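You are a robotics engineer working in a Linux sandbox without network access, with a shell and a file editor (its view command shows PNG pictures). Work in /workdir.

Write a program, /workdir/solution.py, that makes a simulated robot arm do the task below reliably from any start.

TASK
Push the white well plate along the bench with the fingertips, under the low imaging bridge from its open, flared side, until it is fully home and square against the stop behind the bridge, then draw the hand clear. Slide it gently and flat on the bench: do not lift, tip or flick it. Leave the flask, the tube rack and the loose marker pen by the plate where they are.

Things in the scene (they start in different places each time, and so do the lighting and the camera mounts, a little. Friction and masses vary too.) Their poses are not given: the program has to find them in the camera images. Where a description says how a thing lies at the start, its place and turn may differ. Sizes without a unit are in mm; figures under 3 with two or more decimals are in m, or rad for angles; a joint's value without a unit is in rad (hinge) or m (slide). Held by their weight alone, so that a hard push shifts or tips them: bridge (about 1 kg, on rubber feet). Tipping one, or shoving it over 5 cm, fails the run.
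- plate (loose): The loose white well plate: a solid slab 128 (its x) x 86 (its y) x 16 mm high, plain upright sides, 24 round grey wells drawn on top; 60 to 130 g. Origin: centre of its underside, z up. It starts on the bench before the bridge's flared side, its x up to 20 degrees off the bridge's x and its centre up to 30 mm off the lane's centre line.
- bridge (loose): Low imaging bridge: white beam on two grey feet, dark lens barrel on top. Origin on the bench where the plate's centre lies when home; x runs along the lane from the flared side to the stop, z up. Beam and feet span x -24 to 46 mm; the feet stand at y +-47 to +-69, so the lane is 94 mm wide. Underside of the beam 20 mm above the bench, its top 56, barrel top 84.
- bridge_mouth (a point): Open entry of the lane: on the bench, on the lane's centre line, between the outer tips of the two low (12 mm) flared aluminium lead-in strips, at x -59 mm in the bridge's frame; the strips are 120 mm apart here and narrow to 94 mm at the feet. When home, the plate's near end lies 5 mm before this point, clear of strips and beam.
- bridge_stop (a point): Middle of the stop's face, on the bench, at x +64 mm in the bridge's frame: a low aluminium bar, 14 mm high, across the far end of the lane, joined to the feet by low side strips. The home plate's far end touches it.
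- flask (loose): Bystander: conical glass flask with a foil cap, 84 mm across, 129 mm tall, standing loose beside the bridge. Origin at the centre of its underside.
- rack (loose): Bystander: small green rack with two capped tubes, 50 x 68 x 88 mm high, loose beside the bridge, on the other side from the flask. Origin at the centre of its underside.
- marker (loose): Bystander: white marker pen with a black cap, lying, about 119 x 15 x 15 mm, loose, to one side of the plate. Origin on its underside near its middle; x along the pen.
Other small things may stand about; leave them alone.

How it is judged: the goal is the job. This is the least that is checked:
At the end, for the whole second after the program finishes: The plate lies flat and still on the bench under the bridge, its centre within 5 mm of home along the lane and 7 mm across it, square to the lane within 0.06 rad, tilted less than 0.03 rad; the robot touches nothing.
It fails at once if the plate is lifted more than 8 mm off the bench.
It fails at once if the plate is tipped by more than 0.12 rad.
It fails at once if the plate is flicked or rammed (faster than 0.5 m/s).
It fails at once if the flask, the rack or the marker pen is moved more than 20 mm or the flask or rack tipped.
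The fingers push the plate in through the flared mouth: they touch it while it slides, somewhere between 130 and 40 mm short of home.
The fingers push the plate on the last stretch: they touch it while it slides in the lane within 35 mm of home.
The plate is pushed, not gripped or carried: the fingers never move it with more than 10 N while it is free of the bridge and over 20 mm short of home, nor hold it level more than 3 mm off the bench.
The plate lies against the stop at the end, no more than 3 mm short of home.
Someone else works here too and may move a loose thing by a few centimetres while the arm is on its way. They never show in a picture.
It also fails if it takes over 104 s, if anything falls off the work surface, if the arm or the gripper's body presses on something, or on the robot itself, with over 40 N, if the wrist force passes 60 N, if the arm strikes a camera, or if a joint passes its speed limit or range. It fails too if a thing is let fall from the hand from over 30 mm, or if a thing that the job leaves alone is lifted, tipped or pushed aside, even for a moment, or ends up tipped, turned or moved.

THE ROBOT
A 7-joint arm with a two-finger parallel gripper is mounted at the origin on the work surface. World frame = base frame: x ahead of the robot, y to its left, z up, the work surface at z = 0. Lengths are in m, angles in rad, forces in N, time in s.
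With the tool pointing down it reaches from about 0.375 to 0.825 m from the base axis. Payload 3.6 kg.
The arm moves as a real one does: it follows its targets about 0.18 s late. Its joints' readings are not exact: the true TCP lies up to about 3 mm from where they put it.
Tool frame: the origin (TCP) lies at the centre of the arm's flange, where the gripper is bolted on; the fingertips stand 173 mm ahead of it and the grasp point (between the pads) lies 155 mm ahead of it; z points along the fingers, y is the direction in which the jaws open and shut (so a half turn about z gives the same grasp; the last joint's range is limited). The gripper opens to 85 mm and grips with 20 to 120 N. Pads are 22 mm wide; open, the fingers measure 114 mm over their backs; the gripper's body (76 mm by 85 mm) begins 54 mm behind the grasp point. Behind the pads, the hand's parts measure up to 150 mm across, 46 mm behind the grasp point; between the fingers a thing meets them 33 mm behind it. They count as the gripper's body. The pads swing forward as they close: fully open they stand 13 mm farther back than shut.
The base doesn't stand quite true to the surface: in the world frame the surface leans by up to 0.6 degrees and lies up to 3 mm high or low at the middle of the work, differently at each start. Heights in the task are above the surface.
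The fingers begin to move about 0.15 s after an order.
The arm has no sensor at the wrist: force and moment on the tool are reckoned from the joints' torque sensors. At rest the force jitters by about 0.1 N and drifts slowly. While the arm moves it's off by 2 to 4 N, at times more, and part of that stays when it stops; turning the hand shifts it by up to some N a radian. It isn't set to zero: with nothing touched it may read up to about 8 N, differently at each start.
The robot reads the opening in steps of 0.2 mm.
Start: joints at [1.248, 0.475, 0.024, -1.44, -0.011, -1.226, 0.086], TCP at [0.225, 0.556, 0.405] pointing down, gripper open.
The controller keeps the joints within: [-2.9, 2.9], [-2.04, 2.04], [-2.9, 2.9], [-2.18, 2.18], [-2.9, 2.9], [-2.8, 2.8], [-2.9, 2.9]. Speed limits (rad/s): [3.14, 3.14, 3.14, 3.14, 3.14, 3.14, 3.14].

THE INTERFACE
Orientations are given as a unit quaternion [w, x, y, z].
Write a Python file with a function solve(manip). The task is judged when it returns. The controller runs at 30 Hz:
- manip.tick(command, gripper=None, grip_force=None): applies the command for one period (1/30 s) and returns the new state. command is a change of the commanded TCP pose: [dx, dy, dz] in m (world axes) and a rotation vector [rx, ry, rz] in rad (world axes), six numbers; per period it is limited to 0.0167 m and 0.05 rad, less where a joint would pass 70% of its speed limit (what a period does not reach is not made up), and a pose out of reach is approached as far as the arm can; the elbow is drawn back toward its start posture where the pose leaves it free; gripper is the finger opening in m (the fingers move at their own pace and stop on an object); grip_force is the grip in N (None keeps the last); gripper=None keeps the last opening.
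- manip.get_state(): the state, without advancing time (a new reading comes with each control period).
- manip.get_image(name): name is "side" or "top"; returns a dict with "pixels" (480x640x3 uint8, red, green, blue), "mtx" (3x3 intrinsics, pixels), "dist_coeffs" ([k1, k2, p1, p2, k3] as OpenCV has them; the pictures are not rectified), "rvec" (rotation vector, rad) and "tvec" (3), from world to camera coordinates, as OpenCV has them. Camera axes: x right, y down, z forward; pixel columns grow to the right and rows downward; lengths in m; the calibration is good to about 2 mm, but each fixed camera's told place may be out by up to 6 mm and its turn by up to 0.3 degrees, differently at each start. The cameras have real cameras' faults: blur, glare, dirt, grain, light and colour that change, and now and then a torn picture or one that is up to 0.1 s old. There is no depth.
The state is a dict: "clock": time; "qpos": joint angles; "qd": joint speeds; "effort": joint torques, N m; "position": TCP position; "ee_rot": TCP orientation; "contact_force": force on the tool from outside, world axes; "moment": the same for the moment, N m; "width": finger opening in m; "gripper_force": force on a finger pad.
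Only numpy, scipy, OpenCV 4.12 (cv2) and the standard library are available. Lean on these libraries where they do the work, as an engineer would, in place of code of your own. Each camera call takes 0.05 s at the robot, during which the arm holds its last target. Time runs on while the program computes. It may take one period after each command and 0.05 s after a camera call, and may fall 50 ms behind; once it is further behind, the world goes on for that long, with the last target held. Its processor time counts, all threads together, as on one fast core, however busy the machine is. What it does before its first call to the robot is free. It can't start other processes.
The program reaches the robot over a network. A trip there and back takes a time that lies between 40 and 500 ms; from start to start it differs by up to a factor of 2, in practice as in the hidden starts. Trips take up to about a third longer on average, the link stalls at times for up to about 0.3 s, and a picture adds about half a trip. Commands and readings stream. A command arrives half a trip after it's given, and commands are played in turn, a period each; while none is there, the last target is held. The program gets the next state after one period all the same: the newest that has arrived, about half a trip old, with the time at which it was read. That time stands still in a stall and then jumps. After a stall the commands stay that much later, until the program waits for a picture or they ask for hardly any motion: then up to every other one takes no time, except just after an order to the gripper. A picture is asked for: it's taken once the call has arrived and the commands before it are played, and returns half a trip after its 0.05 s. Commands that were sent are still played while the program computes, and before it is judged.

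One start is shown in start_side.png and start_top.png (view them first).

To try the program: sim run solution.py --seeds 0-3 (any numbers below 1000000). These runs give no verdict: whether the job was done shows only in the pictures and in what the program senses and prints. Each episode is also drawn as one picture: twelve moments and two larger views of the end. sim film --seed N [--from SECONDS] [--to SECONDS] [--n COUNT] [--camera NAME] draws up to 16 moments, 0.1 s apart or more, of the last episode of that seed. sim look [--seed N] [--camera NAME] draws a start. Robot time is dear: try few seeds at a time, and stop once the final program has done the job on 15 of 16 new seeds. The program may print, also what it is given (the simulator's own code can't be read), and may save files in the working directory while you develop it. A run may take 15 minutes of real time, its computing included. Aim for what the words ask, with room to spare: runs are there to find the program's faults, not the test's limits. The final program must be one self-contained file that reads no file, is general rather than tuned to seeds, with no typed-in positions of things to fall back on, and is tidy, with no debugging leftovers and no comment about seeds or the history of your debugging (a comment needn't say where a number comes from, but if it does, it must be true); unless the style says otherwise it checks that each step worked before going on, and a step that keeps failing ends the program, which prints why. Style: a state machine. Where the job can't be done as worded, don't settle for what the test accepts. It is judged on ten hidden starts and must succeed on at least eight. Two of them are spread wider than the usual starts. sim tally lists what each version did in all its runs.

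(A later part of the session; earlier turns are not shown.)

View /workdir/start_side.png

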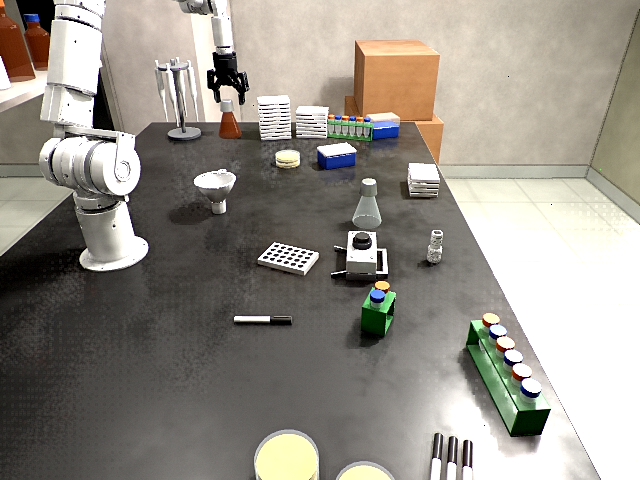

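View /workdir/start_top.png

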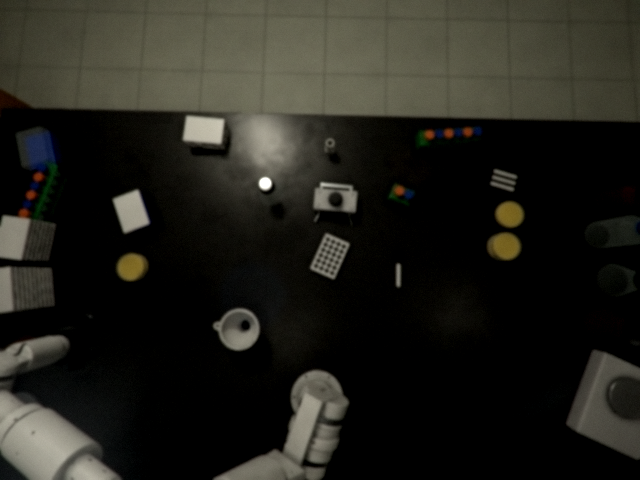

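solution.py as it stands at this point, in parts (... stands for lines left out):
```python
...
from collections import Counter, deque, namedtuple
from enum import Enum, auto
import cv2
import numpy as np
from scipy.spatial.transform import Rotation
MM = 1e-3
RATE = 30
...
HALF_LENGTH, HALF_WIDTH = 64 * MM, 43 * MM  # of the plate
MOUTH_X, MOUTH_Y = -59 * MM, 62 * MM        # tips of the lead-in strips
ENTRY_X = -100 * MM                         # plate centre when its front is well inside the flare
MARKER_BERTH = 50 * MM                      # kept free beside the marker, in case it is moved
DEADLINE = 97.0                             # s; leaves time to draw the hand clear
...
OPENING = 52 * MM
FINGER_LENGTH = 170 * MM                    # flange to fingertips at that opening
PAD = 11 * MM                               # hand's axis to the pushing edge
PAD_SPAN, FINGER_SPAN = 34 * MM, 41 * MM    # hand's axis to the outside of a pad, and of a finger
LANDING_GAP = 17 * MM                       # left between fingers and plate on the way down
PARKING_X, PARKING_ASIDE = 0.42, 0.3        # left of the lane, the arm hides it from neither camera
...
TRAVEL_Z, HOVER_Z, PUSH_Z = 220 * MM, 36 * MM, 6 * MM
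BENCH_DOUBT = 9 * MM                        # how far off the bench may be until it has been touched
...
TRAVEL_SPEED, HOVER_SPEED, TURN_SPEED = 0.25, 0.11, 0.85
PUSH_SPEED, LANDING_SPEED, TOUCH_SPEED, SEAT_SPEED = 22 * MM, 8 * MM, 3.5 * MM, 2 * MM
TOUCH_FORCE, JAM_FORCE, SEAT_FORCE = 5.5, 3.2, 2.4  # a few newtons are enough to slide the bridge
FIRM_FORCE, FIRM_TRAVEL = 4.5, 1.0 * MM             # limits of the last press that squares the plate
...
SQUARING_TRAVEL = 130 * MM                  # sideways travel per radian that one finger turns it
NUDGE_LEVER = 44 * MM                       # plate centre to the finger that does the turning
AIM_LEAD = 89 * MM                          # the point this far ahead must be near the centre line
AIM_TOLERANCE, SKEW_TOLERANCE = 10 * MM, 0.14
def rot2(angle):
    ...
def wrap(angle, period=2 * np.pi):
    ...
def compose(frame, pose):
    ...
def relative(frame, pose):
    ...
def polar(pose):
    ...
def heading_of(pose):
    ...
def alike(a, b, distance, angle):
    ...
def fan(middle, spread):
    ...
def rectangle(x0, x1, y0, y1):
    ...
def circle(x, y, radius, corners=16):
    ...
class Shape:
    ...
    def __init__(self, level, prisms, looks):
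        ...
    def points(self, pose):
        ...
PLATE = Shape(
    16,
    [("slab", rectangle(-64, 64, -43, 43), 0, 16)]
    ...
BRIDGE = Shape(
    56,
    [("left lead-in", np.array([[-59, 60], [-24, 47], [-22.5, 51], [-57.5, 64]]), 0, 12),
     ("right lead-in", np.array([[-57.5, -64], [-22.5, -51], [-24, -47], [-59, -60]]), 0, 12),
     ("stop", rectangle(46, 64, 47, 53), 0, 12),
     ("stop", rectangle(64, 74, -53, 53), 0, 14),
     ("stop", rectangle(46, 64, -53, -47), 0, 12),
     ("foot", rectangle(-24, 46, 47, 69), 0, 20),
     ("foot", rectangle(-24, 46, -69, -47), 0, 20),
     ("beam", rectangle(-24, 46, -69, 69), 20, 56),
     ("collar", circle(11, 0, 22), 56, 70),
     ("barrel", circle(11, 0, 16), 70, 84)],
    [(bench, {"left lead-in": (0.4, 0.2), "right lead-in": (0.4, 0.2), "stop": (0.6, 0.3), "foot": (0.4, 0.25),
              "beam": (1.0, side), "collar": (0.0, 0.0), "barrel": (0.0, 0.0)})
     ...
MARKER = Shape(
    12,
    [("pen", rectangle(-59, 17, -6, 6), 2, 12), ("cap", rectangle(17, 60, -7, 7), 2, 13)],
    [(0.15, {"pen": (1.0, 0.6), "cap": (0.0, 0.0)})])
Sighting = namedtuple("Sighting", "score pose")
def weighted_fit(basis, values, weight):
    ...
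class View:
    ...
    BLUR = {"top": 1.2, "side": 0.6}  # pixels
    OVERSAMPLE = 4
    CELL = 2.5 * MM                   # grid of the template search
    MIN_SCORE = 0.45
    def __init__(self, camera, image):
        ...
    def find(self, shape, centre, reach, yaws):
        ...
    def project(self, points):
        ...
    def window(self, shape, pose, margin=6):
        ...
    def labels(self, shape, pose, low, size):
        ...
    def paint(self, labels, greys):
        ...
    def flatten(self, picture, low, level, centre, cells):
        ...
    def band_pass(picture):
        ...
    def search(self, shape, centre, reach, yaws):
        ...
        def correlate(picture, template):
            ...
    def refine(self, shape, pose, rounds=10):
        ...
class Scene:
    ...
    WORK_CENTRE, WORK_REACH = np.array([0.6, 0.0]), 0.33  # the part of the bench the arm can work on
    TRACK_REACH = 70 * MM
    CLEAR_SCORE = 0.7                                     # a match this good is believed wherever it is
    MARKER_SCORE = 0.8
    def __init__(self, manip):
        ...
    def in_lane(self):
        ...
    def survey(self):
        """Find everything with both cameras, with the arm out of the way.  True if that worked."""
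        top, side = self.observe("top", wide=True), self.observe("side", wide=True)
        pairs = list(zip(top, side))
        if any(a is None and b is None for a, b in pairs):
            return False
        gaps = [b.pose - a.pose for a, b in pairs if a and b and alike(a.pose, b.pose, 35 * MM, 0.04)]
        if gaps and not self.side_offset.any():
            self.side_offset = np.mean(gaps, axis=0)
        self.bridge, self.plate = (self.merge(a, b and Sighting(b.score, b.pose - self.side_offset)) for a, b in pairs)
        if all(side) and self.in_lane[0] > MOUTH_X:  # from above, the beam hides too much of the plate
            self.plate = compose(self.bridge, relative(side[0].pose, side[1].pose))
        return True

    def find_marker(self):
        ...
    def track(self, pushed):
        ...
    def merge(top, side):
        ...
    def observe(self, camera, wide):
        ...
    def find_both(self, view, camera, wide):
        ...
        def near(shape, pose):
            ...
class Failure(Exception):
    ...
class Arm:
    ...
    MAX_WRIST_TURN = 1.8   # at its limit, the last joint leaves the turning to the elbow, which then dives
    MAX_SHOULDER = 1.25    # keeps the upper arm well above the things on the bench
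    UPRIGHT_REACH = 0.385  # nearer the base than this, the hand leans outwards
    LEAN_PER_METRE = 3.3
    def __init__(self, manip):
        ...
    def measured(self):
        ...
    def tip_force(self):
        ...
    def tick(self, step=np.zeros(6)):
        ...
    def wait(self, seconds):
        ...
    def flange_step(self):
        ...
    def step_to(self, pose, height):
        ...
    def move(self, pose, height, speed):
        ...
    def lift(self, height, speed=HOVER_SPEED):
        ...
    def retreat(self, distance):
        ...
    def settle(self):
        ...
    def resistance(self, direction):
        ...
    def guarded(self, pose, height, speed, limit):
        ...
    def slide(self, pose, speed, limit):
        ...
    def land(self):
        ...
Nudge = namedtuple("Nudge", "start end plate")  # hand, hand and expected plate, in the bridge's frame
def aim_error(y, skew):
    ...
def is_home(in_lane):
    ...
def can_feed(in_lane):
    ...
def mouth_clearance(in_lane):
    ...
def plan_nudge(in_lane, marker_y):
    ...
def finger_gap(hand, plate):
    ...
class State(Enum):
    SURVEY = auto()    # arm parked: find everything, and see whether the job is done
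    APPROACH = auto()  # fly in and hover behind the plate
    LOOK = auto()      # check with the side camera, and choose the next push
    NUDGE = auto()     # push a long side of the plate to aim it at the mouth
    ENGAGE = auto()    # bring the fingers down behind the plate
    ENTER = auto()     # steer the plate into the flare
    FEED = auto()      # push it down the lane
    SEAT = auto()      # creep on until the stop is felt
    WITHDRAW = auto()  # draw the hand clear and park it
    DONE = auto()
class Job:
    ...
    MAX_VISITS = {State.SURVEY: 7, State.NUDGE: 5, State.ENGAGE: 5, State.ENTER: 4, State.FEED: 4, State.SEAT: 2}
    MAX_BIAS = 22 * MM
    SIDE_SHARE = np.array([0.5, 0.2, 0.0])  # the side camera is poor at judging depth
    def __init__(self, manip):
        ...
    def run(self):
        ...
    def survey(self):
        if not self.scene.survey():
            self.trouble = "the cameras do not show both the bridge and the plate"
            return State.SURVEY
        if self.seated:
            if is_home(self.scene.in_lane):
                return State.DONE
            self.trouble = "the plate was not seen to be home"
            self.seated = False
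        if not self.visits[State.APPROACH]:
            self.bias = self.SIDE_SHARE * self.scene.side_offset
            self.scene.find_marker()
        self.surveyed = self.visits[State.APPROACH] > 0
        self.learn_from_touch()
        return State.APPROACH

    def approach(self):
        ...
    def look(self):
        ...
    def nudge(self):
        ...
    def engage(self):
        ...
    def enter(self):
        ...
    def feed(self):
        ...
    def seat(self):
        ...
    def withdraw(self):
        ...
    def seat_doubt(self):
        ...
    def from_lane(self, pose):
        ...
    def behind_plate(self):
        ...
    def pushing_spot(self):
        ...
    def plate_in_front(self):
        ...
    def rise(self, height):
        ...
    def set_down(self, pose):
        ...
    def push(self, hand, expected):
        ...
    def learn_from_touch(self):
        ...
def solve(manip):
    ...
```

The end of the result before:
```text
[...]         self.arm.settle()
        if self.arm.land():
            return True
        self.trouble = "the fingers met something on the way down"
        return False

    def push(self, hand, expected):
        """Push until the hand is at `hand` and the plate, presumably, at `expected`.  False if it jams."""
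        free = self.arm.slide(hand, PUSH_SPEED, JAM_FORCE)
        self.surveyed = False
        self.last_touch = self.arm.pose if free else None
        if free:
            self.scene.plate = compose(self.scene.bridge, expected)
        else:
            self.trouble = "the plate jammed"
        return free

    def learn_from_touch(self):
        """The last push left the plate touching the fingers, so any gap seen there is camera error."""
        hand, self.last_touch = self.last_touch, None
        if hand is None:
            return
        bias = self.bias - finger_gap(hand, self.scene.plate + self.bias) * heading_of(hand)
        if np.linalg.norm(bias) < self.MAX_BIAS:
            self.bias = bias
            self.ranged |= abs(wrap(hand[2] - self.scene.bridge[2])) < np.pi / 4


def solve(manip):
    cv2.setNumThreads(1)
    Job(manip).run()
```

```bash
cd /workdir; python3 - <<'E'
s=open('solution.py').read()
def rep(a,b):
    global s
    assert s.count(a)==1,a
    s=s.replace(a,b)
rep('''        if all(side) and self.in_lane[0] > MOUTH_X:  # from above, the beam hides too much of the plate
            self.plate = compose(self.bridge, relative(side[0].pose, side[1].pose))
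''','''        if all(side) and self.in_lane[0] > MOUTH_X:  # from above, the beam hides too much for a fine fit
            finer = compose(self.bridge, relative(side[0].pose, side[1].pose))
            if alike(finer, self.plate, 15 * MM, 0.15):
                self.plate = finer
''')
rep('''both the bridge and the plate"
''','''both the bridge and the plate"
            self.arm.wait(0.3)
''')
open('solution.py','w').write(s)
E
sim run solution.py --seeds 100-107 | grep -v printed
```

```text
seed 100: ran (53.26 s, 2.52 s of it while the program computed)
  peaks (forces smoothed over 0.04 s; joint_speed as a share of its limit): {'wrist_N': 16.16, 'joint_speed': 0.38}
    Plate home: +0.8 mm along the lane, +0.2 mm across, +0.004 rad.
seed 101: ran (51.0 s, 2.6 s of it while the program computed)
  peaks (forces smoothed over 0.04 s; joint_speed as a share of its limit): {'wrist_N': 15.86, 'joint_speed': 0.29}
    Plate home: +2.4 mm along the lane, -0.3 mm across, -0.005 rad.
seed 102: ran (35.78 s, 2.22 s of it while the program computed)
  peaks (forces smoothed over 0.04 s; joint_speed as a share of its limit): {'wrist_N': 21.09, 'joint_speed': 0.21}
    Plate home: +1.0 mm along the lane, -1.3 mm across, -0.018 rad.
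seed 103: ran (53.01 s, 2.59 s of it while the program computed)
  peaks (forces smoothed over 0.04 s; joint_speed as a share of its limit): {'wrist_N': 31.66, 'joint_speed': 0.37}
    Plate home: +0.3 mm along the lane, -1.7 mm across, -0.010 rad.
seed 104: ran (45.03 s, 2.24 s of it while the program computed)
  peaks (forces smoothed over 0.04 s; joint_speed as a share of its limit): {'wrist_N': 14.37, 'joint_speed': 0.34}
    Plate home: -1.5 mm along the lane, +0.9 mm across, -0.000 rad.
seed 105: ran (47.58 s, 2.61 s of it while the program computed)
  peaks (forces smoothed over 0.04 s; joint_speed as a share of its limit): {'wrist_N': 29.97, 'joint_speed': 0.38}
    Plate home: -1.1 mm along the lane, -1.4 mm across, -0.026 rad.
seed 106: ran (50.98 s, 2.72 s of it while the program computed)
  peaks (forces smoothed over 0.04 s; joint_speed as a share of its limit): {'wrist_N': 24.92, 'joint_speed': 0.43}
    Plate home: +1.4 mm along the lane, -2.6 mm across, -0.012 rad.
seed 107: ran (59.65 s, 2.73 s of it while the program computed)
  peaks (forces smoothed over 0.04 s; joint_speed as a share of its limit): {'wrist_N': 15.84, 'joint_speed': 0.51}
    Plate home: +1.3 mm along the lane, +1.3 mm across, -0.003 rad.
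seed 100 drawn, picture: /workdir/pics/film_59_100.png
seed 101 drawn, picture: /workdir/pics/film_59_101.png
seed 102 drawn, picture: /workdir/pics/film_59_102.png
seed 103 drawn, picture: /workdir/pics/film_59_103.png
seed 104 drawn, picture: /workdir/pics/film_59_104.png
seed 105 drawn, picture: /workdir/pics/film_59_105.png
seed 106 drawn, picture: /workdir/pics/film_59_106.png
seed 107 drawn, picture: /workdir/pics/film_59_107.png
8 run
```

```bash
cd /workdir; sim run solution.py --seeds 108-115 | grep -v -E "printed|drawn"
cat > ends.py <<'E'
import cv2,glob,numpy as np
A=[];B=[]
for s in range(100,116):
    im=cv2.imread(sorted(glob.glob(f'pics/film_*_{s}.png'))[-1])
    top=cv2.resize(im[800:990,190:430],None,fx=2,fy=2,interpolation=cv2.INTER_CUBIC);cv2.putText(top,str(s),(5,22),0,.8,(0,255,255),2);A.append(top)
    a=cv2.resize(cv2.cvtColor(im[0:225,0:300],cv2.COLOR_BGR2GRAY),(600,450),interpolation=cv2.INTER_CUBIC);b=cv2.cvtColor(im[675:1125,600:1200],cv2.COLOR_BGR2GRAY)
    c=cv2.resize(np.dstack([b,b,a])[130:340,160:440],(480,360),interpolation=cv2.INTER_CUBIC);cv2.putText(c,str(s),(5,22),0,.8,(0,255,255),2);B.append(c)
for n,T in(('z.png',A),('z2.png',B)):cv2.imwrite(n,np.vstack([np.hstack(T[i:i+4]) for i in range(0,16,4)]))
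E
python3 ends.py
```

View /workdir/z.png

View /workdir/z2.png

```text
seed 108: ran (46.16 s, 2.6 s of it while the program computed)
  peaks (forces smoothed over 0.04 s; joint_speed as a share of its limit): {'wrist_N': 17.44, 'joint_speed': 0.37}
    Plate home: -0.7 mm along the lane, +0.4 mm across, -0.017 rad.
seed 109: ran (47.48 s, 2.4 s of it while the program computed)
  peaks (forces smoothed over 0.04 s; joint_speed as a share of its limit): {'wrist_N': 21.91, 'joint_speed': 0.39}
    Plate home: +0.2 mm along the lane, +1.0 mm across, -0.000 rad.
seed 110: ran (47.18 s, 2.4 s of it while the program computed)
  peaks (forces smoothed over 0.04 s; joint_speed as a share of its limit): {'wrist_N': 13.62, 'joint_speed': 0.28}
    Plate home: +0.4 mm along the lane, +0.8 mm across, -0.003 rad.
seed 111: ran (58.39 s, 2.7 s of it while the program computed)
  peaks (forces smoothed over 0.04 s; joint_speed as a share of its limit): {'wrist_N': 17.87, 'joint_speed': 0.42}
    Plate home: +0.0 mm along the lane, -4.1 mm across, +0.012 rad.
seed 112: ran (50.06 s, 2.51 s of it while the program computed)
  peaks (forces smoothed over 0.04 s; joint_speed as a share of its limit): {'wrist_N': 17.73, 'joint_speed': 0.41}
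    Plate home: +1.4 mm along the lane, +0.9 mm across, -0.010 rad.
seed 113: ran (46.48 s, 2.49 s of it while the program computed)
  peaks (forces smoothed over 0.04 s; joint_speed as a share of its limit): {'wrist_N': 14.1, 'joint_speed': 0.45}
    Plate home: +0.6 mm along the lane, +0.3 mm across, +0.000 rad.
seed 114: ran (47.29 s, 2.36 s of it while the program computed)
  peaks (forces smoothed over 0.04 s; joint_speed as a share of its limit): {'wrist_N': 15.55, 'joint_speed': 0.4}
    Plate home: -0.5 mm along the lane, -0.4 mm across, +0.010 rad.
seed 115: ran (48.57 s, 2.25 s of it while the program computed)
  peaks (forces smoothed over 0.04 s; joint_speed as a share of its limit): {'wrist_N': 17.57, 'joint_speed': 0.49}
    Plate home: +0.9 mm along the lane, -0.3 mm across, +0.005 rad.
8 run
```

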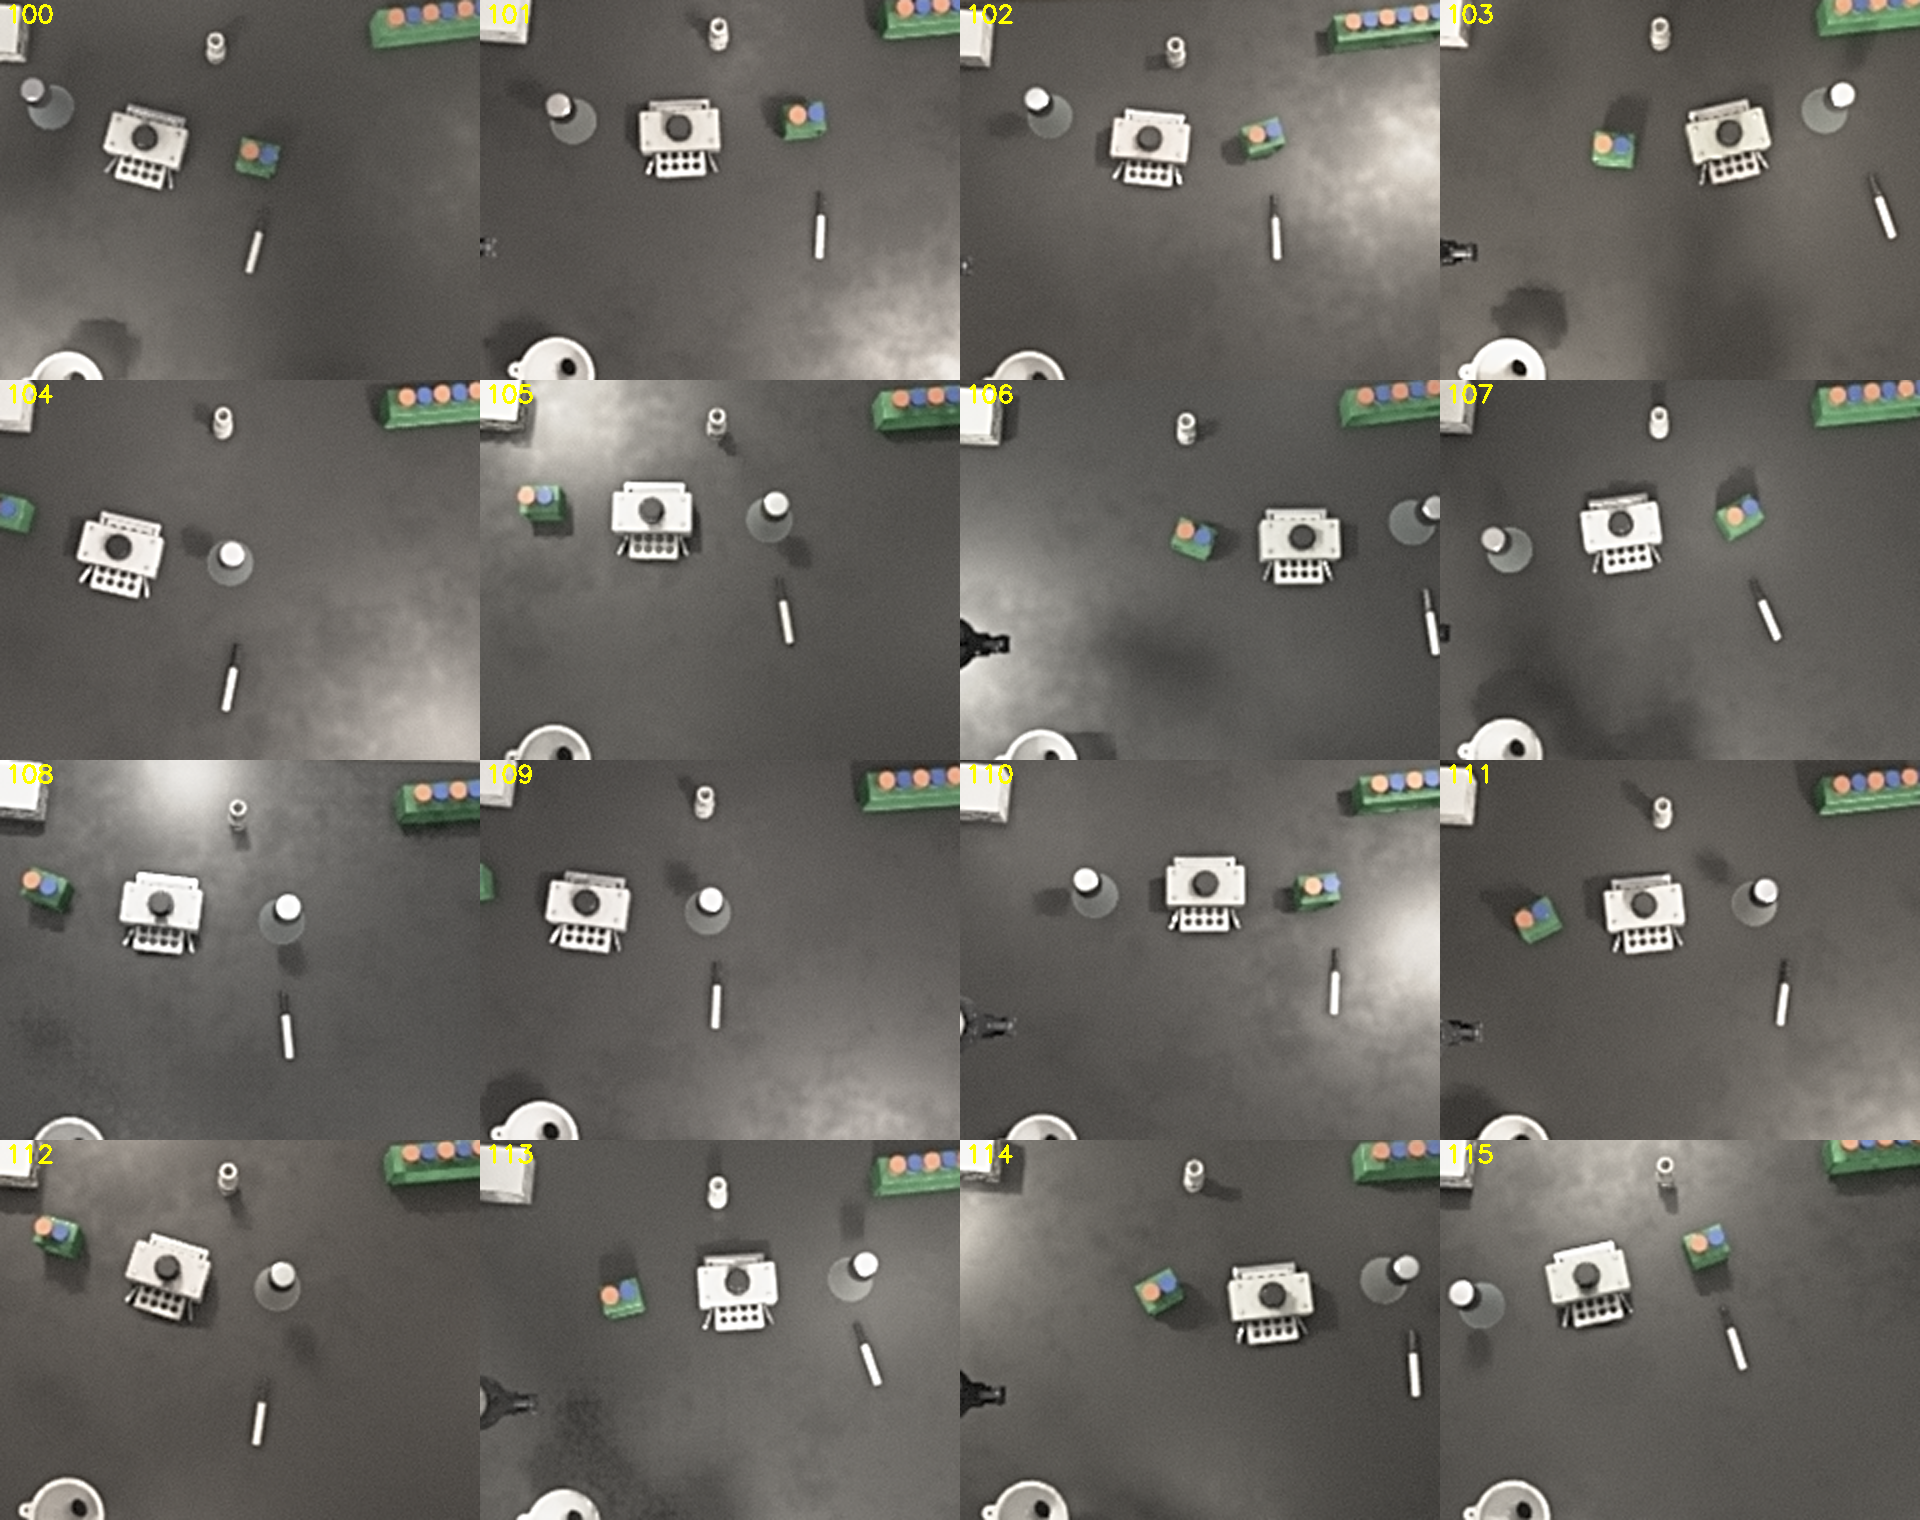

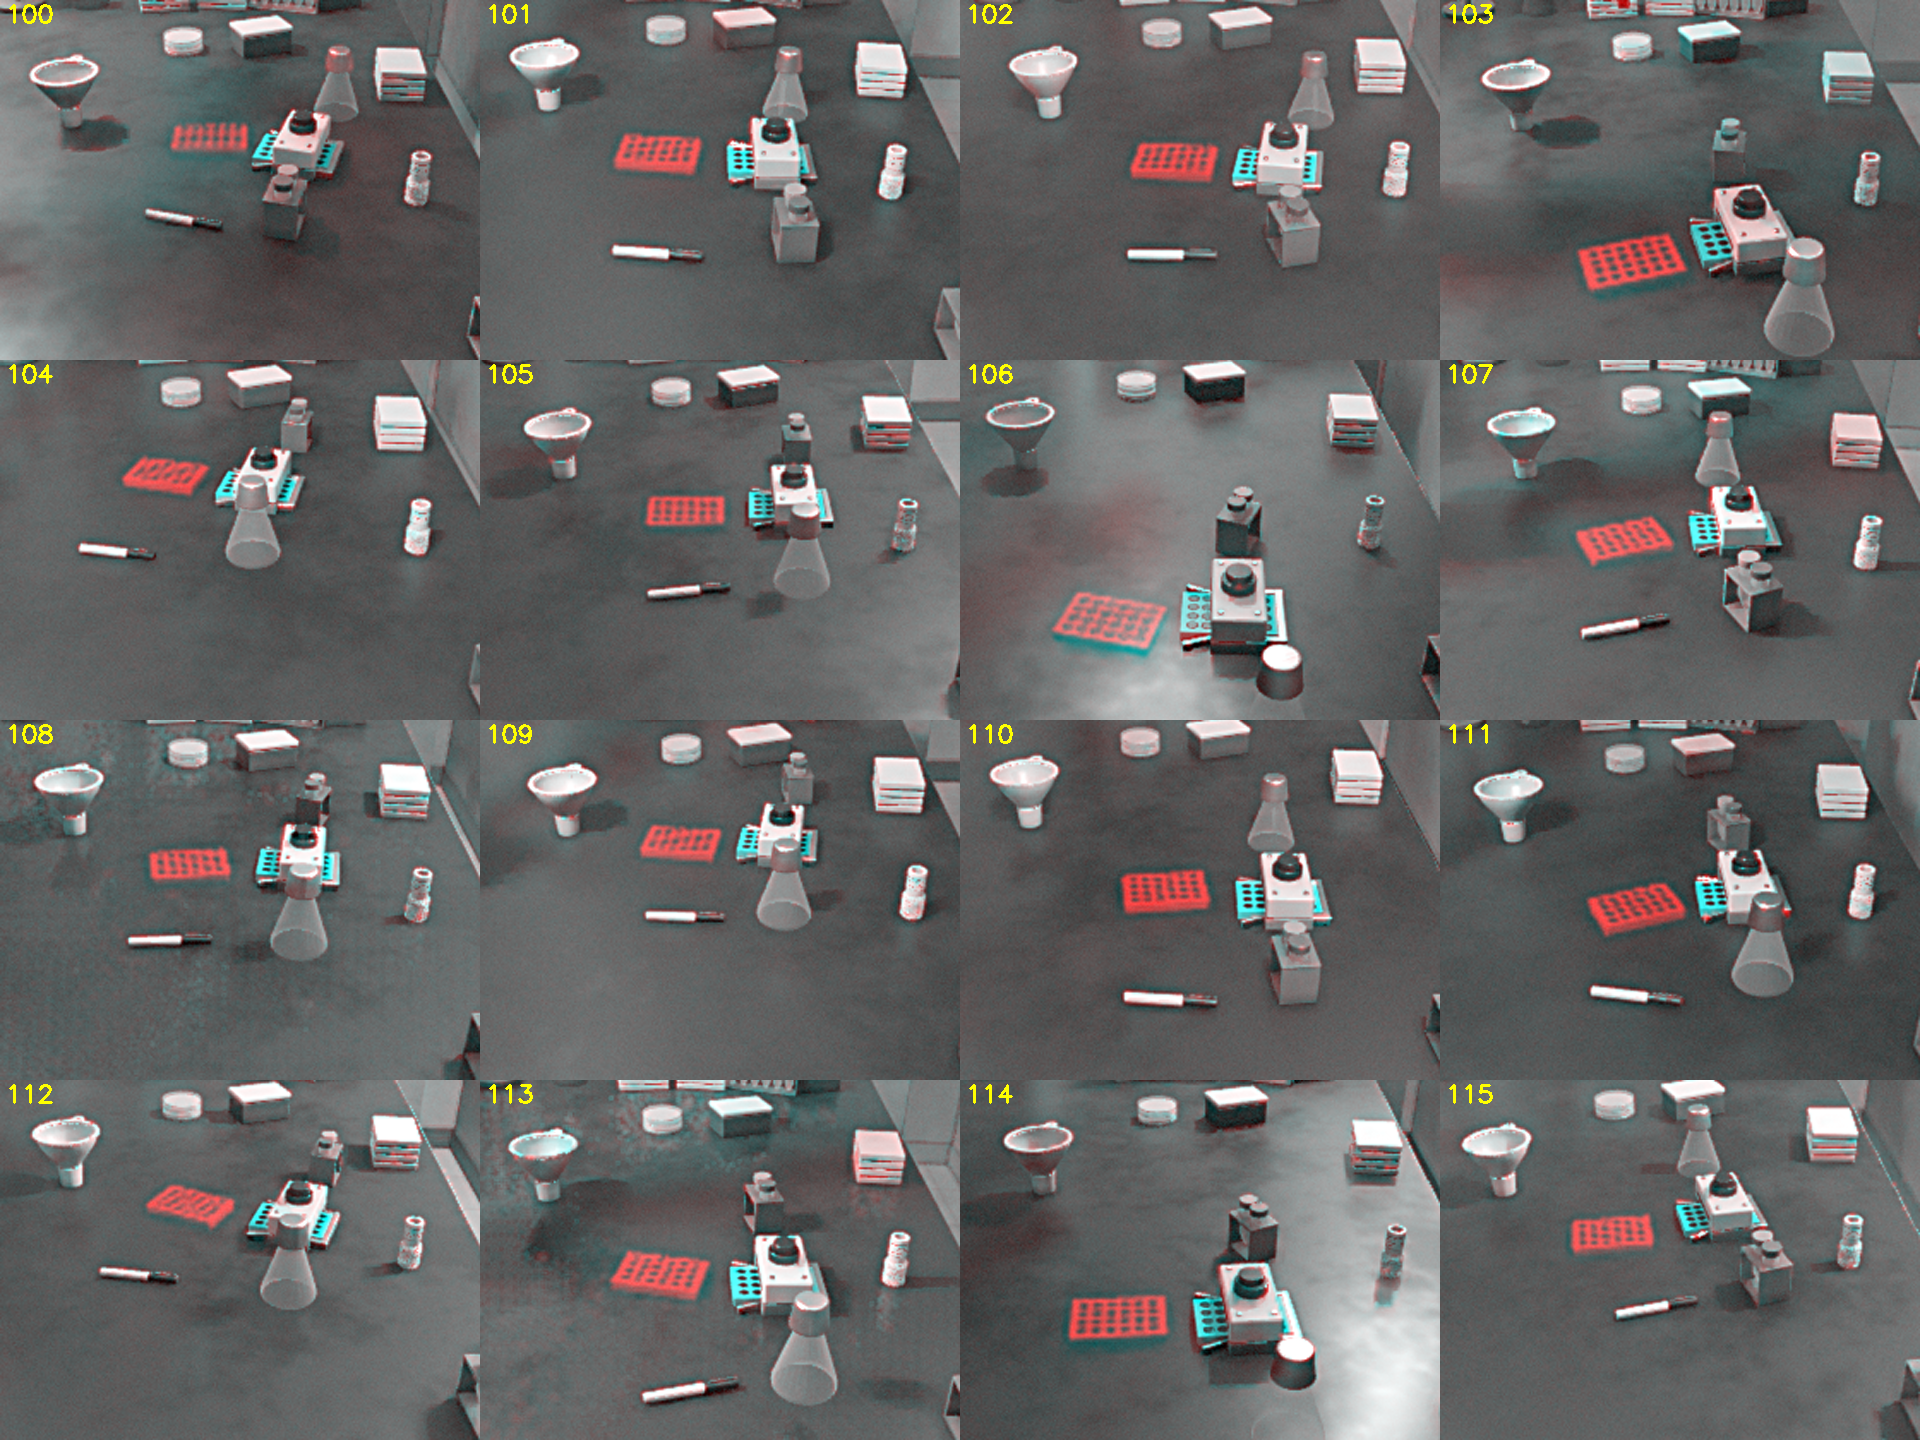

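```bash
cd /workdir; sim tally | cut -c1-200 | tail -40; grep -n -i -E "seed|debug|open\(|pickle" solution.py; mkdir -p dev && mv a.py cap.py dev.py diff.py ends.py exp1.py mont.py ov.py pl.py plot.py s?.py seat.py t?.py tail.py vis.py res.pkl m_*.png z*.png data dev/; rm -rf __pycache__; ls
```

```text
versions 1-2: 20 runs
version 3, exp1.py: 1 runs, on seeds 19; peak wrist force 32 N, highest fall 0 mm, largest shift of a thing to be left alone 0 mm
version 4, dev.py: 3 runs, on seeds 0-2; peak wrist force 22 N, highest fall 0 mm, largest shift of a thing to be left alone 0 mm
version 5, dev.py: 6 runs, on seeds 3-8; peak wrist force 41 N, highest fall 0 mm, largest shift of a thing to be left alone 0 mm
version 6, dev.py: 6 runs, on seeds 3,5,9-12; peak wrist force 22 N, highest fall 0 mm, largest shift of a thing to be left alone 0 mm
version 7, dev.py: 8 runs, on seeds 10,20-26; peak wrist force 20 N, highest fall 0 mm, largest shift of a thing to be left alone 0 mm
version 8, s3.py: 1 runs, on seeds 12; peak wrist force 14 N, highest fall 0 mm, largest shift of a thing to be left alone 0 mm
version 9, s1.py: 1 runs, on seeds 5; peak wrist force 23 N, highest fall 0 mm, largest shift of a thing to be left alone 0 mm
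version 10, s2.py: 1 runs, on seeds 2; peak wrist force 21 N, highest fall 0 mm, largest shift of a thing to be left alone 0 mm
version 11, s4.py: 1 runs, on seeds 19; peak wrist force 2 N, highest fall 0 mm, largest shift of a thing to be left alone 0 mm
version 12, s4.py: 1 runs, on seeds 19; peak wrist force 2 N, highest fall 0 mm, largest shift of a thing to be left alone 0 mm
version 13, s3.py: 2 runs, on seeds 4,12; peak wrist force 20 N, highest fall 0 mm, largest shift of a thing to be left alone 0 mm
version 14, solution.py as it stands: 16 runs, on seeds 100-115; peak wrist force 32 N, highest fall 0 mm, largest shift of a thing to be left alone 0 mm
dev
pics
solution.py
start_side.png
start_top.png
```

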